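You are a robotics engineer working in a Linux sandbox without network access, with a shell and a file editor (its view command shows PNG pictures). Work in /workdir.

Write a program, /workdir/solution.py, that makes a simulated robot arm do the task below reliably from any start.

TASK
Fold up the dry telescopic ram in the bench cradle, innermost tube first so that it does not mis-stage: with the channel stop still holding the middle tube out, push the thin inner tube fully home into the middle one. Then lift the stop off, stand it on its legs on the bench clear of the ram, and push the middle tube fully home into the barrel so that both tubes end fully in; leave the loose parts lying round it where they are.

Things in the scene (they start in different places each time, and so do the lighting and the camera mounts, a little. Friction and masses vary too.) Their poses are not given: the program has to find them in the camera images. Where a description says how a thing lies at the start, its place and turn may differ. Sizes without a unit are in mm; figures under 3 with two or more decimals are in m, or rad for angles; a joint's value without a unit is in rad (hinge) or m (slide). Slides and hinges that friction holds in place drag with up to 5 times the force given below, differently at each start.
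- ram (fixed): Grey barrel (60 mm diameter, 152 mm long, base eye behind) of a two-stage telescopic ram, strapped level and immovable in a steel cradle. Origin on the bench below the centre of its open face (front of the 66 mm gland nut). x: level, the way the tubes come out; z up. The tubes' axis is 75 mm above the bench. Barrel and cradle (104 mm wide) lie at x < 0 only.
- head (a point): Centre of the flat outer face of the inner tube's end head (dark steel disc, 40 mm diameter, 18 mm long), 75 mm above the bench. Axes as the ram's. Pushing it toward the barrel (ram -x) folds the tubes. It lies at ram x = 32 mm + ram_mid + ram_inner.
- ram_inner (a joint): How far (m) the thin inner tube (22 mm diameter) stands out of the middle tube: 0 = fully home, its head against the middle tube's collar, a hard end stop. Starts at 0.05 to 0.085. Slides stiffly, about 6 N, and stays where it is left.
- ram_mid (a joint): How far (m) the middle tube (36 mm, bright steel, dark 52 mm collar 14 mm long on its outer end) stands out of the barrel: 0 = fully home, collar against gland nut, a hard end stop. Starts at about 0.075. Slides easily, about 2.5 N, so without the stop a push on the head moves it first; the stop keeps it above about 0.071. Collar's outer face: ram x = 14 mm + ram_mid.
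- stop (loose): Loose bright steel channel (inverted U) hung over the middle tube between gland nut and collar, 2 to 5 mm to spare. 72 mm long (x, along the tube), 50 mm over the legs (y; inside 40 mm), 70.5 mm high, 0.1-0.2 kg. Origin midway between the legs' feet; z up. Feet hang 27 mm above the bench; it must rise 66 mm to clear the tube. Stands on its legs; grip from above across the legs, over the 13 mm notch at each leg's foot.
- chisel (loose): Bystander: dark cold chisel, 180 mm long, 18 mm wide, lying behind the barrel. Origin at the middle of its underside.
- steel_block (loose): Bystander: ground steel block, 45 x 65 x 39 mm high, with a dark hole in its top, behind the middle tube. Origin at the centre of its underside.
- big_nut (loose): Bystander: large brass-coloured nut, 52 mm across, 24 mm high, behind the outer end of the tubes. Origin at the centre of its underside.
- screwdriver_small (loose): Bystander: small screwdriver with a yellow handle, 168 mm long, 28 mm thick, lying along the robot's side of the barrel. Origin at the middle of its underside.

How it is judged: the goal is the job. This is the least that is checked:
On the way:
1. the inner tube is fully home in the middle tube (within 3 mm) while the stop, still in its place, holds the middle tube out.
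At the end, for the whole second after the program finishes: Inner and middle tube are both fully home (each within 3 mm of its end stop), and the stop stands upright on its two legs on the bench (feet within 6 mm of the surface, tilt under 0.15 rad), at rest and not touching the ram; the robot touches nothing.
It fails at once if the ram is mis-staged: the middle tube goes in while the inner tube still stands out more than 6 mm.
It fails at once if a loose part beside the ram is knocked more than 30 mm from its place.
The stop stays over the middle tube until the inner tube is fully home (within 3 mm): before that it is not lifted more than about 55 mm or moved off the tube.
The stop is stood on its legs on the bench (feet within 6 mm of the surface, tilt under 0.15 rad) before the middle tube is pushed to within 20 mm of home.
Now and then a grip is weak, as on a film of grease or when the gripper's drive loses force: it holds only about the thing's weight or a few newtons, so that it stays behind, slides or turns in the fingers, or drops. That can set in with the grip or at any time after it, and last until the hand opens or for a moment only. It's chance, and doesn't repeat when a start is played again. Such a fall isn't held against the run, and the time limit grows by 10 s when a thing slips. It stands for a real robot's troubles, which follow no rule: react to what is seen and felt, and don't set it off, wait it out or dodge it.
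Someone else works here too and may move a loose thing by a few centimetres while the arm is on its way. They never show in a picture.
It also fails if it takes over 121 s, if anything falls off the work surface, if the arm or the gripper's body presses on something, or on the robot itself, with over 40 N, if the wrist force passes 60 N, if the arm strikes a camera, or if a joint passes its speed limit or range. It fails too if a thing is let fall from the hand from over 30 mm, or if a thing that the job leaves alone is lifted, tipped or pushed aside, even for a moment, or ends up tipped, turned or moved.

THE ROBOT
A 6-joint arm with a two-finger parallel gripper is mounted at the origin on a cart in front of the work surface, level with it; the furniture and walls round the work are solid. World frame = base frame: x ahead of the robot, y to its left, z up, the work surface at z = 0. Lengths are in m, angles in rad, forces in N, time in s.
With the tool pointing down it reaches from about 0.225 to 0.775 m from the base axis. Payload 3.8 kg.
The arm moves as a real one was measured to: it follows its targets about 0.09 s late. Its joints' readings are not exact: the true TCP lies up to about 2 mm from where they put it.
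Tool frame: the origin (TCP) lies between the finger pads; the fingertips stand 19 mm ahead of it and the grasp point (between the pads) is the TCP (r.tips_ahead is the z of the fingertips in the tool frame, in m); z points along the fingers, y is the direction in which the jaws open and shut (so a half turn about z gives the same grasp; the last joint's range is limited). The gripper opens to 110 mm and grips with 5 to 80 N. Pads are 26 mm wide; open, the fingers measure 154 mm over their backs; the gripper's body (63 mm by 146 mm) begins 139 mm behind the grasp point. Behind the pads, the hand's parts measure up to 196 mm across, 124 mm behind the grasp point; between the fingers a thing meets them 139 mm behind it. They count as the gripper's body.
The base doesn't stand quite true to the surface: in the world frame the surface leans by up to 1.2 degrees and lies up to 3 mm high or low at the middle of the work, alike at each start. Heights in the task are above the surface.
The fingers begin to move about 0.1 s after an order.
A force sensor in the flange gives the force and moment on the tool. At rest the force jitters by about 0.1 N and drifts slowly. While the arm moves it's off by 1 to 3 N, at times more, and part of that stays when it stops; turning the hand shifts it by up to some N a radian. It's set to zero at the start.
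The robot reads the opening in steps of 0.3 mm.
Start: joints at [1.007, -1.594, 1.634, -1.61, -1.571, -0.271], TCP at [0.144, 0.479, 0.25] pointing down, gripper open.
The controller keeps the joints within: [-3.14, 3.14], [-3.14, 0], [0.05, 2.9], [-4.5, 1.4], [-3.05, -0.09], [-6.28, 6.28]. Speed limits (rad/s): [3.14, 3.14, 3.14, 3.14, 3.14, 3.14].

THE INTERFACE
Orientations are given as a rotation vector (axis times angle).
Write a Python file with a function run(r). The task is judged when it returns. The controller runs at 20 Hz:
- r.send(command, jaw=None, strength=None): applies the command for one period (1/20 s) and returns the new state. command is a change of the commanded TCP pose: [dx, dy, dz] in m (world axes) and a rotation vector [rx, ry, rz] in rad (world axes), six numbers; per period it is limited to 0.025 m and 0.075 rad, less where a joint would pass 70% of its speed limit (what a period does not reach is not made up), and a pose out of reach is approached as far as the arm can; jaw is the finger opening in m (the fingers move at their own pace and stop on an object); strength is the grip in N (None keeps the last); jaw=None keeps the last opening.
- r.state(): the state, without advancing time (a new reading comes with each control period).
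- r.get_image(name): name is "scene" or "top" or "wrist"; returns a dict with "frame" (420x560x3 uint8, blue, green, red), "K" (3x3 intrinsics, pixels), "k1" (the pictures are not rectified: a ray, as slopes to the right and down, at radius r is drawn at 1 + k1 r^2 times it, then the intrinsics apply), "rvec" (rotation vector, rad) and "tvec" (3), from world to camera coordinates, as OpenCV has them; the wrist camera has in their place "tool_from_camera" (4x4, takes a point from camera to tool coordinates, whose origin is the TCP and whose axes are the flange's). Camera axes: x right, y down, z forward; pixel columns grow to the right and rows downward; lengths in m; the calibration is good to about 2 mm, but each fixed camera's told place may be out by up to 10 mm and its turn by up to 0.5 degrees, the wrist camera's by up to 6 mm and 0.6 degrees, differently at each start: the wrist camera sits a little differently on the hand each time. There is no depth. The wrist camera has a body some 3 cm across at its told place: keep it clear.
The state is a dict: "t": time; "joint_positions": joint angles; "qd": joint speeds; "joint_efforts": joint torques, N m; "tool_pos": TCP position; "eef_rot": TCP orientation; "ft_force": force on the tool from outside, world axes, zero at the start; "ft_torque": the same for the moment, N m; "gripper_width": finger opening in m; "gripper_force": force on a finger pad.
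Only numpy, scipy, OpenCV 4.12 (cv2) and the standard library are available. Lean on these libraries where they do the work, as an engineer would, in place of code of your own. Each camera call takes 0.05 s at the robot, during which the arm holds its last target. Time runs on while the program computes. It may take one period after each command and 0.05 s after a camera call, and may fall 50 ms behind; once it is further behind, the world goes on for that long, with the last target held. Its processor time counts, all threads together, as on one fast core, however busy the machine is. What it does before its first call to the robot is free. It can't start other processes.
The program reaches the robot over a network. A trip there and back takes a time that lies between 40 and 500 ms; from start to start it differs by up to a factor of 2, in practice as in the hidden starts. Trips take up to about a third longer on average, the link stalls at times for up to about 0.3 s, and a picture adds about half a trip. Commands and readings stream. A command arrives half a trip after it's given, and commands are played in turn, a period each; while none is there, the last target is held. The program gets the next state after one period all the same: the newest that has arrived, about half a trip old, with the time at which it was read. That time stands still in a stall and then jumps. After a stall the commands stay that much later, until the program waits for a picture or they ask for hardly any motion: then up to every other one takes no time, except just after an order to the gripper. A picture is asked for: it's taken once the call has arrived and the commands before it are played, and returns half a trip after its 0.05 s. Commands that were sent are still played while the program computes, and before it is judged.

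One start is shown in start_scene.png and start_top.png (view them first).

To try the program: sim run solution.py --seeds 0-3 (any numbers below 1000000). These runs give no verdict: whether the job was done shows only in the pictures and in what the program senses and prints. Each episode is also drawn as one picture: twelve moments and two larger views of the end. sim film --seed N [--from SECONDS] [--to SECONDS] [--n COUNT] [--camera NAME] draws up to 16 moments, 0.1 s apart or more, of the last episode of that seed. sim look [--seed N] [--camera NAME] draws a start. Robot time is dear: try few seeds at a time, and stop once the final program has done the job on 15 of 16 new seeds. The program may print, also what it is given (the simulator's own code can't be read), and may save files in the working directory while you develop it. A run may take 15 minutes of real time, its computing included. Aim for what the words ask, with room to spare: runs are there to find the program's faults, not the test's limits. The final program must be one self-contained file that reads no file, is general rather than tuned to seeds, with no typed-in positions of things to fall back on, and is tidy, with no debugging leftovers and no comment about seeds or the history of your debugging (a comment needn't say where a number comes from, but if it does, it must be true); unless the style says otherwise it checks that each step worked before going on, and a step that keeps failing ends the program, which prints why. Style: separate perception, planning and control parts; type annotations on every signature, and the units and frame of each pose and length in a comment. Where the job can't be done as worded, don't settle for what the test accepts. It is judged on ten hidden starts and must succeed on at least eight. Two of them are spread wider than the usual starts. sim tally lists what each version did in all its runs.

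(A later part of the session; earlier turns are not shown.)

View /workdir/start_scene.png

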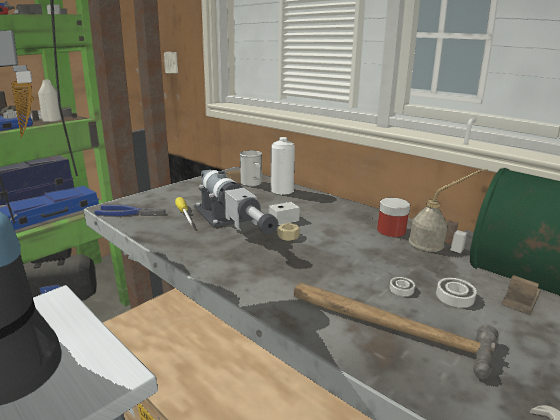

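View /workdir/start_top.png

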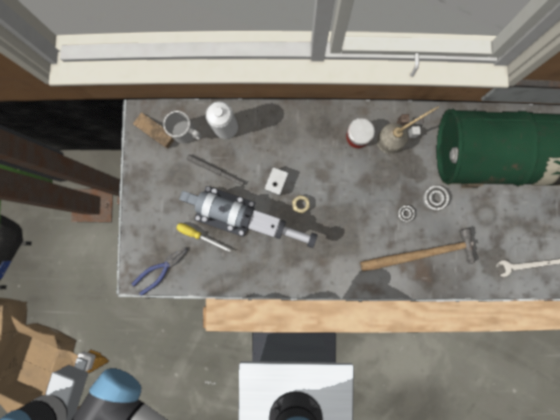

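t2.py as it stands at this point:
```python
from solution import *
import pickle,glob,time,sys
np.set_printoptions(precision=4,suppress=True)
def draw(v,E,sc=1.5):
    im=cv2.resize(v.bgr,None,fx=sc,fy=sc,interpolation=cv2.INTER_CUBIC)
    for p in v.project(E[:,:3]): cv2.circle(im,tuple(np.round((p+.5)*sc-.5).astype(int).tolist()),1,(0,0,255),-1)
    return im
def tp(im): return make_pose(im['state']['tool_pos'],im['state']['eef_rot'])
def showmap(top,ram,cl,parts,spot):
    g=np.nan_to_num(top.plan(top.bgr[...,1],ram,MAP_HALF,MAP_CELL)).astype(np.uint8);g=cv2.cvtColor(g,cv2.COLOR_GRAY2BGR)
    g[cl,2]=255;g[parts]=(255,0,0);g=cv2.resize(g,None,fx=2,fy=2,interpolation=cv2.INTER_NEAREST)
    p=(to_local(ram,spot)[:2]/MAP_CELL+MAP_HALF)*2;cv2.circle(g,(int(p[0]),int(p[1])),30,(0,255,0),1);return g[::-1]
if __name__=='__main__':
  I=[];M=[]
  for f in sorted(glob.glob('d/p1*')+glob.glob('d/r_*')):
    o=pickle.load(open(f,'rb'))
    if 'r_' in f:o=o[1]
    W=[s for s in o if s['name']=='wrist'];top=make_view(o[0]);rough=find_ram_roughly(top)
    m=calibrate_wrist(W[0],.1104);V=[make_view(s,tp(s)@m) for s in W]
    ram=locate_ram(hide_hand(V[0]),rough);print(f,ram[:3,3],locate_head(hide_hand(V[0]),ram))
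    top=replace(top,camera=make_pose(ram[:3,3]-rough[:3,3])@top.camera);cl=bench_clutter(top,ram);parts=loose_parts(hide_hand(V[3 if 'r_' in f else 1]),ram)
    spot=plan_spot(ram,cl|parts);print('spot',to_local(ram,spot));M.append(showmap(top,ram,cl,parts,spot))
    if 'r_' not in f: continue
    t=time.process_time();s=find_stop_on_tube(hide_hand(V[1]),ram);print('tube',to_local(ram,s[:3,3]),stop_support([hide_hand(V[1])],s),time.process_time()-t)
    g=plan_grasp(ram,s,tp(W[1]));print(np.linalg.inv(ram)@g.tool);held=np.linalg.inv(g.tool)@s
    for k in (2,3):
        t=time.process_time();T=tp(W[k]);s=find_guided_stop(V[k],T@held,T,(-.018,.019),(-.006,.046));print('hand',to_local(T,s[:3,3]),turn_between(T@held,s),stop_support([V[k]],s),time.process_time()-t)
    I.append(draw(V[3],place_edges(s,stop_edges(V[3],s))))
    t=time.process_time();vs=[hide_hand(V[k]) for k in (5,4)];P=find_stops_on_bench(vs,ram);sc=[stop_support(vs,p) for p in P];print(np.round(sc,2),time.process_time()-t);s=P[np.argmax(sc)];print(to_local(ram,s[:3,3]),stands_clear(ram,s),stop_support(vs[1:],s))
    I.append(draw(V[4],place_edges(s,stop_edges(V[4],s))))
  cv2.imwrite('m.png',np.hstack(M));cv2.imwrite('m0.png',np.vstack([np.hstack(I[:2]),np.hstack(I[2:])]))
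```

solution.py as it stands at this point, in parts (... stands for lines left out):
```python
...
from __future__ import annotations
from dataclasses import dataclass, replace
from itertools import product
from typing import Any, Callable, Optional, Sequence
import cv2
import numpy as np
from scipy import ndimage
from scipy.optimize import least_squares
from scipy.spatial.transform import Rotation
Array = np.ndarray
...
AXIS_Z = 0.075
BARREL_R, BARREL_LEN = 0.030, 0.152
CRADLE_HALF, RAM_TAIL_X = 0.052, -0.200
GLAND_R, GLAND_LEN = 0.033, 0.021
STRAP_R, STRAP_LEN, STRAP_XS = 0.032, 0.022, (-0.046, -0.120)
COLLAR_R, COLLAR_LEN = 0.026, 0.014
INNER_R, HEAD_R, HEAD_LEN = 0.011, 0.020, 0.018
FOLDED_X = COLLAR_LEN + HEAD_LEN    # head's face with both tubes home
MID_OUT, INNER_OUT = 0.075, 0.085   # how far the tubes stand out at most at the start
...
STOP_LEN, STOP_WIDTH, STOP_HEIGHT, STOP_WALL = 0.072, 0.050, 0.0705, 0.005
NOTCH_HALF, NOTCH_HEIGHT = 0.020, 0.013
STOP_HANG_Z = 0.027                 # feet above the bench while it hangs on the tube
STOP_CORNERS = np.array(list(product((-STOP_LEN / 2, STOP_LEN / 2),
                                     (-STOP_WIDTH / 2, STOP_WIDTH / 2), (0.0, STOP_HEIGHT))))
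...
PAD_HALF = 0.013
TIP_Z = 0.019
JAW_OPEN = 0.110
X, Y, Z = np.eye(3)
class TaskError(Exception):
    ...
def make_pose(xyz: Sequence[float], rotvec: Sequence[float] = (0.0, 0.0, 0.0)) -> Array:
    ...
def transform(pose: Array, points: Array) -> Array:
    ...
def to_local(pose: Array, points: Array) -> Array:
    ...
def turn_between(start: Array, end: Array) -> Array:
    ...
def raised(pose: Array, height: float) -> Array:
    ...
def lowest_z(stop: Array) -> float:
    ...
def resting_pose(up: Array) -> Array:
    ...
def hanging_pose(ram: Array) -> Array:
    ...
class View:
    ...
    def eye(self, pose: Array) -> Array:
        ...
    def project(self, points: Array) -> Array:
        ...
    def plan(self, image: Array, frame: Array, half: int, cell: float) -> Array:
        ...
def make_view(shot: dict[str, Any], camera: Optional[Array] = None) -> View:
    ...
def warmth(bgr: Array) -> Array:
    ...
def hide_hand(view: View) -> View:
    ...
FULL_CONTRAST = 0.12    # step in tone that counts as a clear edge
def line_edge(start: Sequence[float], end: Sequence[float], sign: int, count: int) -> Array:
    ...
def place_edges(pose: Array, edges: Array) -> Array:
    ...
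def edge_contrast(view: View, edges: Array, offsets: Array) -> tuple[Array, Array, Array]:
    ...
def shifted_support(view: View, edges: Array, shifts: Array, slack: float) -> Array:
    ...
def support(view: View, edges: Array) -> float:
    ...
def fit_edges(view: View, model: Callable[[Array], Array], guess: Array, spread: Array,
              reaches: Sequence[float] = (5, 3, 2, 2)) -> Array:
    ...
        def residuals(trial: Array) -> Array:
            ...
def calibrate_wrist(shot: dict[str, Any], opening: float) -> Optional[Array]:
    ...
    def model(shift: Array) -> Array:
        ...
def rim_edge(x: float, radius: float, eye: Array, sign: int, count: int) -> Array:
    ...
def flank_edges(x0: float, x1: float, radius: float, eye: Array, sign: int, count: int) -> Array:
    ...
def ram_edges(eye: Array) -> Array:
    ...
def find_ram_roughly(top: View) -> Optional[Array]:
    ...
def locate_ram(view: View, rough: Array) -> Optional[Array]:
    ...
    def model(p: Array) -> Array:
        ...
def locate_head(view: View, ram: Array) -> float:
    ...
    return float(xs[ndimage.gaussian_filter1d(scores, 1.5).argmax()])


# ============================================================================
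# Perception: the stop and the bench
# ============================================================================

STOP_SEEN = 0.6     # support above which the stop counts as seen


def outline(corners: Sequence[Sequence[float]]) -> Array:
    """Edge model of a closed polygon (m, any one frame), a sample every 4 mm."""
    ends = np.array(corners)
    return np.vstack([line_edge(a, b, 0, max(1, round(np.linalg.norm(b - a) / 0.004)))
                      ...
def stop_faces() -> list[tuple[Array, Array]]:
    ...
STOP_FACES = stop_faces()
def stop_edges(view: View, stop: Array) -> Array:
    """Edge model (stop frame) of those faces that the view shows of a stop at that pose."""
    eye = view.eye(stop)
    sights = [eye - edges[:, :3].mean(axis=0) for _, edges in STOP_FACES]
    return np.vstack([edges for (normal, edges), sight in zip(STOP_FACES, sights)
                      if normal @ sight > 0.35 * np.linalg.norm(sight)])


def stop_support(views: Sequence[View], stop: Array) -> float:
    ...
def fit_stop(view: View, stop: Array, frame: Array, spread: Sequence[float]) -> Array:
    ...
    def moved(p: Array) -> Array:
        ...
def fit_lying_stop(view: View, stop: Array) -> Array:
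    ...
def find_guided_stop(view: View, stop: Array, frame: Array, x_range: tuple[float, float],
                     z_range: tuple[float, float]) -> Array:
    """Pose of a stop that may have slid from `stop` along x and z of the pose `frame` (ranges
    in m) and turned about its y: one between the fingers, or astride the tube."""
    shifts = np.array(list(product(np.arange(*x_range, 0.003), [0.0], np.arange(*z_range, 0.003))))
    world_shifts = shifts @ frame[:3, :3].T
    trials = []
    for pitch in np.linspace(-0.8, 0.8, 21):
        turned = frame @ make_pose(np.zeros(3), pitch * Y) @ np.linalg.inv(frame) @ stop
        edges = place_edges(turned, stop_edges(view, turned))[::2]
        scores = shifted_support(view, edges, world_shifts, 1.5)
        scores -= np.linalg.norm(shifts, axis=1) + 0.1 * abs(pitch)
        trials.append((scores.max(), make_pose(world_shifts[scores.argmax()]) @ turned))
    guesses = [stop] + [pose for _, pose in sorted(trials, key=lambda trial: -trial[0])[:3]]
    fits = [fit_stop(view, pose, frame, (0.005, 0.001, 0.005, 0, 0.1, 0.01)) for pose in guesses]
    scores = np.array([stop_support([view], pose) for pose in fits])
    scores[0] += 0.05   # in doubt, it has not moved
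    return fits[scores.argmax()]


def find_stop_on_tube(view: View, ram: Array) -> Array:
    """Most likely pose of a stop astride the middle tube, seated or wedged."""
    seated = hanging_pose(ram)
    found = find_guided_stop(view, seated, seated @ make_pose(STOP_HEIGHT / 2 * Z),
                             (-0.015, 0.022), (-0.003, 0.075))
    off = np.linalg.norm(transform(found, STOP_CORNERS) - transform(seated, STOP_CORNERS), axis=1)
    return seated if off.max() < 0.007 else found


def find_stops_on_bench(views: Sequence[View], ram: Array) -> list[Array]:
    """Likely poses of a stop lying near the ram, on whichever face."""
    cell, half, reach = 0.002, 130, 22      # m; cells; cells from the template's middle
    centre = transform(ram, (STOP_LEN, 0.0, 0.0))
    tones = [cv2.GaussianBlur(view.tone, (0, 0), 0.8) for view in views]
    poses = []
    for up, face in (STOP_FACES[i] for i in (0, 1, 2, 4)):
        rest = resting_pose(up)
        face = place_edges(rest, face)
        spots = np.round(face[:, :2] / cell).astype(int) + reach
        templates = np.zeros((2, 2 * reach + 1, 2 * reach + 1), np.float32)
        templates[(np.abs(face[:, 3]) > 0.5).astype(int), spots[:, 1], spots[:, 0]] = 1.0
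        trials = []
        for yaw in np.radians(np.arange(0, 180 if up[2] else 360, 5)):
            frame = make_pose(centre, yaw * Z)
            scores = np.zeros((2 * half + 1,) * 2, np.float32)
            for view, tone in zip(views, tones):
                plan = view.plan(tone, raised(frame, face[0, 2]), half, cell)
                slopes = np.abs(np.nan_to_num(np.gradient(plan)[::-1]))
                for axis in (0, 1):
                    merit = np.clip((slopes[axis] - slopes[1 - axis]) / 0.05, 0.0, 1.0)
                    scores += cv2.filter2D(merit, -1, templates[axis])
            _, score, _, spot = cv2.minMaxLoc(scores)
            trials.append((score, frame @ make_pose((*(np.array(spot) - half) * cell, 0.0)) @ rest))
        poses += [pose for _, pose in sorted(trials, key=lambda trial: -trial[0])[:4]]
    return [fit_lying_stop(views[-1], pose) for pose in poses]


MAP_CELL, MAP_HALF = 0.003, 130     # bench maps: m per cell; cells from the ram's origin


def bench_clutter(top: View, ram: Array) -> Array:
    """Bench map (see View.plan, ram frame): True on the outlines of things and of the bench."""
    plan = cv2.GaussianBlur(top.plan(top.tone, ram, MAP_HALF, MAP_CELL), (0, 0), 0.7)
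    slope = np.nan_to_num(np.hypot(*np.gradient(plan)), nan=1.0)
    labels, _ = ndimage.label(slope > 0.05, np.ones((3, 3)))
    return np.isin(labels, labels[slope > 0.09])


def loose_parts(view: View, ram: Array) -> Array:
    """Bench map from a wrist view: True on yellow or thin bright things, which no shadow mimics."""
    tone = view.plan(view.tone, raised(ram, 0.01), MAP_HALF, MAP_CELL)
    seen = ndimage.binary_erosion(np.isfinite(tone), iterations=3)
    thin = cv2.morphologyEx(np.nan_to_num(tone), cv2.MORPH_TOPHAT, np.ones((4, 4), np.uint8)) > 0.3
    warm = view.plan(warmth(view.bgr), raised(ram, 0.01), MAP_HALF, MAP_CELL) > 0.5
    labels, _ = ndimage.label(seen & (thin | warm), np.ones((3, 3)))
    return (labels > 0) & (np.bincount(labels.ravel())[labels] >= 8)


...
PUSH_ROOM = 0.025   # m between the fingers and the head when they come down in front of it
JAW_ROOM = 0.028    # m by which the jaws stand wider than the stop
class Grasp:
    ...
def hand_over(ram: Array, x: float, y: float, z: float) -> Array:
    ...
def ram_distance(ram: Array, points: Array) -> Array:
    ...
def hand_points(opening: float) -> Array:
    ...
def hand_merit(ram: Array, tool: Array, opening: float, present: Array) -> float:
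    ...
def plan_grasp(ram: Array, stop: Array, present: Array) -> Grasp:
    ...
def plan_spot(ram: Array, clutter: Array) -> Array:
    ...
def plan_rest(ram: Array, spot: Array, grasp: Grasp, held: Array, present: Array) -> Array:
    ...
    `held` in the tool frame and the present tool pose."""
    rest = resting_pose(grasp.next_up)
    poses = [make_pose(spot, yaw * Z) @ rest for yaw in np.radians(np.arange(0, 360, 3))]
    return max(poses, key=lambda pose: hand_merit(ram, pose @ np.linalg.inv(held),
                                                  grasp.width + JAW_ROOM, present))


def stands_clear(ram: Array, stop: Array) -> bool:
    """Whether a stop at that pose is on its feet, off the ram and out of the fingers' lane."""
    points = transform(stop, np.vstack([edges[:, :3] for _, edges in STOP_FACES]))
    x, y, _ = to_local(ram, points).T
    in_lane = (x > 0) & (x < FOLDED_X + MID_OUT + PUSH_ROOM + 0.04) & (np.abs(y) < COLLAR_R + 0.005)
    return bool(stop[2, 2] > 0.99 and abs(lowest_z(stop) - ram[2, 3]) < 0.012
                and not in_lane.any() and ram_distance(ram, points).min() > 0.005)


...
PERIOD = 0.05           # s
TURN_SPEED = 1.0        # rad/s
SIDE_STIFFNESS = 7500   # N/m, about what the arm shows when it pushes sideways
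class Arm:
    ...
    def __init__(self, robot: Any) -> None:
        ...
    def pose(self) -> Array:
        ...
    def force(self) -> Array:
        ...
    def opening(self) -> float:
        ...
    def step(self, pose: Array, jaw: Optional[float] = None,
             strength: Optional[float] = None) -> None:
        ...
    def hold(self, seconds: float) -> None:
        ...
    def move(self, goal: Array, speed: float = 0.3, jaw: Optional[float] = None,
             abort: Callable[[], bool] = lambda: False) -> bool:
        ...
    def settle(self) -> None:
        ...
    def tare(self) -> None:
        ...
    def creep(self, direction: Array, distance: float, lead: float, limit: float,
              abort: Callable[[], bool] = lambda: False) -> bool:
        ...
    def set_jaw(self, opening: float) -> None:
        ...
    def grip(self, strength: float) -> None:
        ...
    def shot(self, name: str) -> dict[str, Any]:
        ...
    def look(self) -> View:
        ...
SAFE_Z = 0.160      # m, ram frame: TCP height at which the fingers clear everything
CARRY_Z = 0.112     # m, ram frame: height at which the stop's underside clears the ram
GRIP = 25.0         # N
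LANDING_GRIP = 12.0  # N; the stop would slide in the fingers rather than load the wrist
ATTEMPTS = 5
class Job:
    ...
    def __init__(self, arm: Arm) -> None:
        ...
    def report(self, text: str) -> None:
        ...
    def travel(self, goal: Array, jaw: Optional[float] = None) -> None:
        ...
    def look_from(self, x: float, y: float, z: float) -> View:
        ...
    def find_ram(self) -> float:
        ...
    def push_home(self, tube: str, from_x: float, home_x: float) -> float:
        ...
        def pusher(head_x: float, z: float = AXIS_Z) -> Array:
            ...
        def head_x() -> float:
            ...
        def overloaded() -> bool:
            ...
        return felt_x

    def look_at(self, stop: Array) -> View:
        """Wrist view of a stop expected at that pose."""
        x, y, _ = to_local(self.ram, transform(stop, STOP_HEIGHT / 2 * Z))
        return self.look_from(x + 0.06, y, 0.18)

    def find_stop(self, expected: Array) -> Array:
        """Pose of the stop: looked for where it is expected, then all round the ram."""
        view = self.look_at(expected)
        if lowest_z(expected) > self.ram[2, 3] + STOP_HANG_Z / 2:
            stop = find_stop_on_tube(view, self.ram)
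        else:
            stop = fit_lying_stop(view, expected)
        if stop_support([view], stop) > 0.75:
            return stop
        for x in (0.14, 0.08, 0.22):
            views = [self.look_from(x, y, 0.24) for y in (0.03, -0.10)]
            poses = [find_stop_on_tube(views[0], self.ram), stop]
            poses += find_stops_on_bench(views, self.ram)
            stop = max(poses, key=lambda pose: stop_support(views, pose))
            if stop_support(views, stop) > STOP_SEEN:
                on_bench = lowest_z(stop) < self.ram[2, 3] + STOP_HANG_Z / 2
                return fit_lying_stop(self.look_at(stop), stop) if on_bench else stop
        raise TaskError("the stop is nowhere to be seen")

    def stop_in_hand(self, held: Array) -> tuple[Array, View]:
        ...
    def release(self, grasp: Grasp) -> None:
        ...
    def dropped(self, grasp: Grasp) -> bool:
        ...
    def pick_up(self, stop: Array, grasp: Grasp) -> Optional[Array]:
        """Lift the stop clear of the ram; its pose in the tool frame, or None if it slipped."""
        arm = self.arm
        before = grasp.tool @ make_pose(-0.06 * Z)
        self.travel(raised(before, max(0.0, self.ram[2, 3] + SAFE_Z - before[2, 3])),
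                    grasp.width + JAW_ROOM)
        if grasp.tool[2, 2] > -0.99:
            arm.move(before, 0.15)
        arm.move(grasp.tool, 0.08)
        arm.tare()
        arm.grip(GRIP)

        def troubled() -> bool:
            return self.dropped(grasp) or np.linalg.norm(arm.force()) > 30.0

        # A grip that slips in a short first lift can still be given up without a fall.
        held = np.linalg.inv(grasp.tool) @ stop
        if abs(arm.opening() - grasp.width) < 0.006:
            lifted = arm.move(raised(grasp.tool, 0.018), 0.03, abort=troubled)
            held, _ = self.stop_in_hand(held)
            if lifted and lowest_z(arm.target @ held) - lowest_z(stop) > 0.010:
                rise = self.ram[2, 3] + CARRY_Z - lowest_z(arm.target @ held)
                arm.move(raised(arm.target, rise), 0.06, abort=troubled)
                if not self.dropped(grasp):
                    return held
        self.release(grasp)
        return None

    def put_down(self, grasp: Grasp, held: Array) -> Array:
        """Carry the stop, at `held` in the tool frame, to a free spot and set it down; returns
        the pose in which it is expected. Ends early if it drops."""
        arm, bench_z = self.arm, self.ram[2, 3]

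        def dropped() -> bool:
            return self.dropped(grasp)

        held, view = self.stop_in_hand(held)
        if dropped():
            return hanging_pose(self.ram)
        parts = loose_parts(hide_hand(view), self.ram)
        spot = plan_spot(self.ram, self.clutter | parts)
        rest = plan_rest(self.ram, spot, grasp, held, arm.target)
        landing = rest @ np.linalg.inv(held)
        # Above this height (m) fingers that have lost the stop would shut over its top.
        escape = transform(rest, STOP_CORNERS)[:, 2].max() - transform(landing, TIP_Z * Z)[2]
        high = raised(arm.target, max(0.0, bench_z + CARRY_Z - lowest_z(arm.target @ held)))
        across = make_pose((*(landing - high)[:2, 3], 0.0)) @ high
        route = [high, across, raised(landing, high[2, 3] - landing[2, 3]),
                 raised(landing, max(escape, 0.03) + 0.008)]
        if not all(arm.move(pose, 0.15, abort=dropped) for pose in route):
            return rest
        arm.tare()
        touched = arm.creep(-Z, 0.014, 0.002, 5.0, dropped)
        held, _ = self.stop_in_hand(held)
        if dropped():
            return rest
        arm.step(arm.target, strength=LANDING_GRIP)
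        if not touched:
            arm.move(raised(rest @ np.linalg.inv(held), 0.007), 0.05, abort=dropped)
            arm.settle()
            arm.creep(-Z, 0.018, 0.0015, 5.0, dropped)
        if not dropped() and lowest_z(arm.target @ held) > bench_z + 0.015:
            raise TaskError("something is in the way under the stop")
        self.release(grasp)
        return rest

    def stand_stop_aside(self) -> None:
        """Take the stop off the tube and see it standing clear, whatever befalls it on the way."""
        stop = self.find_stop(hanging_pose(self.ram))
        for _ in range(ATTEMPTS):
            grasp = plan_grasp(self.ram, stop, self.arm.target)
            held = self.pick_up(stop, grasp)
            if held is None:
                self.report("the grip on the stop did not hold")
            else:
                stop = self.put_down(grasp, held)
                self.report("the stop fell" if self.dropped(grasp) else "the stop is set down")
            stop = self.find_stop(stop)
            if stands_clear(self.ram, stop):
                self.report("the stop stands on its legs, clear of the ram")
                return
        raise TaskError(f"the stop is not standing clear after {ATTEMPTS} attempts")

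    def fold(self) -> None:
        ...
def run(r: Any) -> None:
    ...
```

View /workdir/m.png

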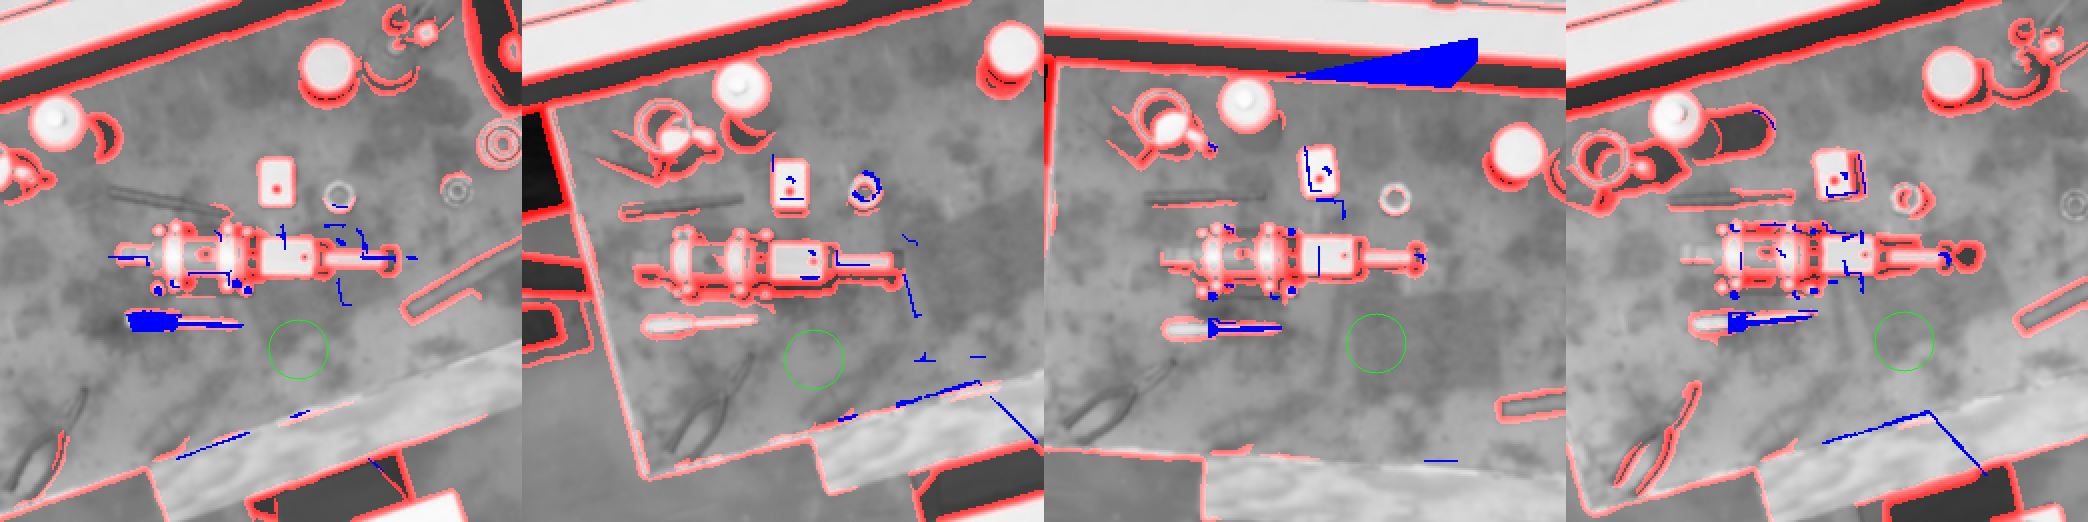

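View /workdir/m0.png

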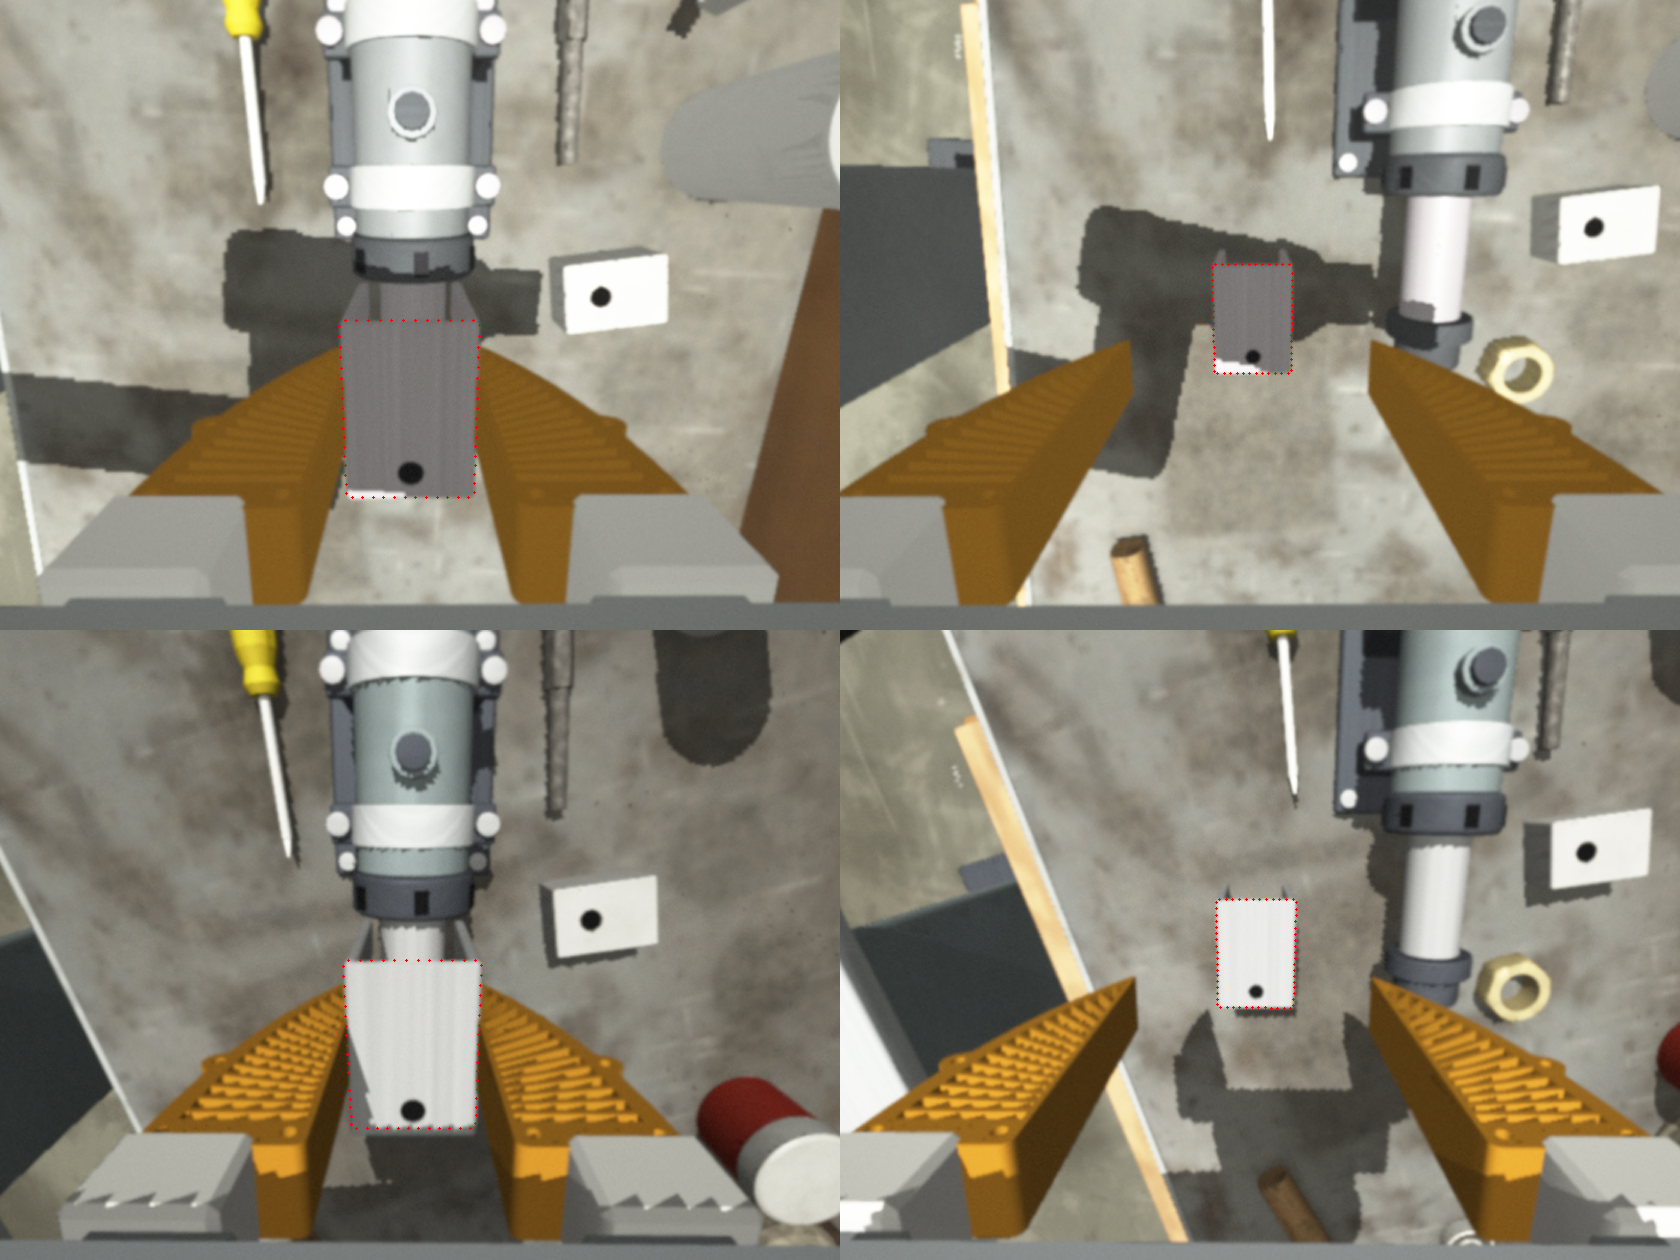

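```bash
cd /workdir; cat > ed.py <<'E'
def sub(a,b,f='solution.py'):
    s=open(f).read(); assert s.count(a)==1,(s.count(a),a); open(f,'w').write(s.replace(a,b))
def between(a,b,new,f='solution.py'):
    s=open(f).read(); i=s.index(a); j=s.index(b,i); open(f,'w').write(s[:i]+new+s[j:])
E
python3 - <<'E'
from ed import *
between('    plan = cv2.GaussianBlur(top.plan(top.tone','def loose_parts','''    blue, _, red = cv2.split(np.log(top.bgr.astype(np.float32) + 25.0))
    plans = [top.plan(layer, ram, MAP_HALF, MAP_CELL) for layer in (blue, red, 3.0 * (red - blue))]
    slopes = [ndimage.gaussian_gradient_magnitude(plan, 0.7) for plan in plans]
    slope = np.nan_to_num(np.max(slopes, axis=0), nan=1.0)
    labels, _ = ndimage.label(slope > 0.055, np.ones((3, 3)))
    return np.isin(labels, labels[slope > 0.09])


''')
sub("cv2.morphologyEx(np.nan_to_num(tone), cv2.MORPH_TOPHAT, np.ones((4, 4), np.uint8)) > 0.3","ndimage.white_tophat(np.nan_to_num(tone), 3) > 0.3")
sub("normal @ sight > 0.35 *","normal @ sight > 0.2 *")
between('    cell, half, reach = 0.002, 130','MAP_CELL, MAP_HALF =','''    cell, half, reach = 0.002, 115, 22      # m; cells; cells from the template's middle
    centre = transform(ram, (STOP_LEN, 0.0, 0.0))
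    tones = [cv2.GaussianBlur(view.tone, (0, 0), 0.8) for view in views]
    poses = []
    for up, face in (STOP_FACES[i] for i in (0, 1, 2, 4)):
        rest = resting_pose(up)
        face = place_edges(rest, face)
        # One template for the upper face's edges that run along y, one for those along x.
        spots = np.round(face[:, :2] / cell).astype(int) + reach
        templates = np.zeros((2, 2 * reach + 1, 2 * reach + 1), np.float32)
        templates[(np.abs(face[:, 3]) > 0.5).astype(int), spots[:, 1], spots[:, 0]] = 1.0
        trials = []
        for yaw in np.radians(np.arange(0, 180 if up[2] else 360, 6)):
            frame = make_pose(centre, yaw * Z)
            plans = [view.plan(tone, raised(frame, face[0, 2]), half, cell)
                     for view, tone in zip(views, tones)]
            leanings = [cv2.patchNaNs(np.abs(cv2.Sobel(plan, -1, 1, 0, ksize=1))
                                      - np.abs(cv2.Sobel(plan, -1, 0, 1, ksize=1))) for plan in plans]
            scores = sum(cv2.filter2D(sum(np.clip(side * lean, 0.0, 0.1) for lean in leanings),
                                      -1, template) for side, template in zip((1, -1), templates))
            _, score, _, spot = cv2.minMaxLoc(scores)
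            trials.append((score, frame @ make_pose((*(np.array(spot) - half) * cell, 0.0)) @ rest))
        poses += [pose for _, pose in sorted(trials, key=lambda trial: -trial[0])[:4]]
    return [fit_lying_stop(views[-1], pose) for pose in poses]


''')
sub('''    return fits[scores.argmax()]
''','''    found = fits[scores.argmax()]
    moves = np.linalg.norm(transform(found, STOP_CORNERS) - transform(stop, STOP_CORNERS), axis=1)
    return found if moves.max() > 0.006 else stop
''')
between('    found = find_guided_stop(view, seated','def find_stops_on_bench','''    return find_guided_stop(view, seated, seated @ make_pose(STOP_HEIGHT / 2 * Z),
                            (-0.015, 0.022), (-0.003, 0.075))


''')
sub("STOP_SEEN = 0.6 ","STOP_SEEN = 0.68")
sub("def find_stop(self, expected: Array)","def find_stop(self, expected: Optional[Array])")
between('''        view = self.look_at(expected)''','''        for x in (0.14''','''        if expected is not None:
            view = self.look_at(expected)
            stop = (fit_lying_stop(view, expected) if on_bench(self.ram, expected)
                    else find_stop_on_tube(view, self.ram))
            if stop_support([view], stop) > STOP_SEEN + 0.1:
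                return stop
''')
between('''            poses = [find_stop_on_tube(views[0]''','''        raise TaskError("the stop is nowhere''','''            poses = [find_stop_on_tube(views[0], self.ram), *find_stops_on_bench(views, self.ram)]
            stop = max(poses, key=lambda pose: stop_support(views, pose))
            if stop_support(views, stop) > STOP_SEEN:
                return fit_lying_stop(self.look_at(stop), stop) if on_bench(self.ram, stop) else stop
''')
sub('''def stands_clear(''','''def on_bench(ram: Array, stop: Array) -> bool:
    """Whether a stop at that pose reaches down to the bench."""
    return lowest_z(stop) - ram[2, 3] < STOP_HANG_Z / 2


def stands_clear(''')
sub("abs(lowest_z(stop) - ram[2, 3]) < 0.012","on_bench(ram, stop)")
sub("def put_down(self, grasp: Grasp, held: Array) -> Array:","def put_down(self, grasp: Grasp, held: Array) -> Optional[Array]:")
sub("the pose in which it is expected. Ends early if it drops.","the pose in which it was left, or None if it fell.")
sub("            return hanging_pose(self.ram)\n        parts","            return None\n        parts")
sub("for pose in route):\n            return rest","for pose in route):\n            return None")
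sub("        if dropped():\n            return rest","        if dropped():\n            return None")
sub('''        if not dropped() and lowest_z''','''        if dropped():
            return None
        if lowest_z''')
between('''            if held is None:
                self.report("the grip''','''            if stands_clear(''','''            if held is None:
                self.report("the grip on the stop did not hold")
                expected = stop
            else:
                expected = self.put_down(grasp, held)
                self.report("the stop fell" if expected is None else "the stop is set down")
            stop = self.find_stop(expected)
''')
s=open('t2.py').read()
s=s.replace("    g=plan_grasp","    print('neg',[(stop_support([v],find_stop_on_tube(v,ram))) for v in [hide_hand(V[4]),hide_hand(V[5])]])\n    g=plan_grasp")
open('t2.py','w').write(s)
E
python3 t2.py
```

View /workdir/m.png

```text
d/p1_1799213284823.pk [ 0.568   0.0059 -0.0068] 0.19100000000000006
spot [ 0.06  -0.123  0.   ]
d/p1_1799213285805.pk [ 0.5858  0.2387 -0.0006] 0.18500000000000005
spot [ 0.126 -0.132  0.   ]
d/r_1799213566625.pk [ 0.6257  0.1278 -0.0027] 0.17250000000000004
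spot [ 0.093 -0.126  0.   ]
tube [0.036 0.    0.027] 1.0 0.15194771499999993
neg [0.6684681643610415, 0.5634953337803222]
[[ 1.     0.     0.     0.036]
 [-0.    -1.     0.     0.   ]
 [ 0.     0.    -1.     0.072]
 [ 0.     0.     0.     1.   ]]
hand [ 0.    -0.     0.045] [0. 0. 0.] 0.5509554848336337 0.11070799800000009
hand [0.0059 0.0008 0.0422] [-0.1179 -0.007  -0.0048] 0.8017264525095622 0.11273187000000018
[0.86 0.86 0.53 0.58 0.3  0.31 0.53 0.52 0.62 0.55 0.59 0.59 0.39 0.34
 0.34 0.52] 1.7766838099999998
[ 0.0775 -0.1095  0.0013] True 0.9034987025790745
d/r_1799213568428.pk [ 0.598   0.0755 -0.0053] 0.18500000000000005
spot [ 0.072 -0.123  0.   ]
tube [ 0.036 -0.     0.027] 1.0 0.15624791299999963
neg [0.6431608292215689, 0.6511513021257189]
[[ 1.    -0.     0.     0.036]
 [ 0.    -1.     0.     0.   ]
 [ 0.     0.    -1.     0.072]
 [ 0.     0.     0.     1.   ]]
hand [0.    0.    0.045] [0. 0. 0.] 0.43491957794155983 0.11046921800000042
hand [0.    0.    0.045] [0. 0. 0.] 0.6738458401278445 0.11327060099999997
[0.95 0.95 0.95 0.65 0.61 0.48 0.65 0.62 0.6  0.34 0.57 0.46 0.61 0.56
 0.61 0.53] 1.7634043750000004
[ 0.0773 -0.1081  0.0007] True 1.0
```

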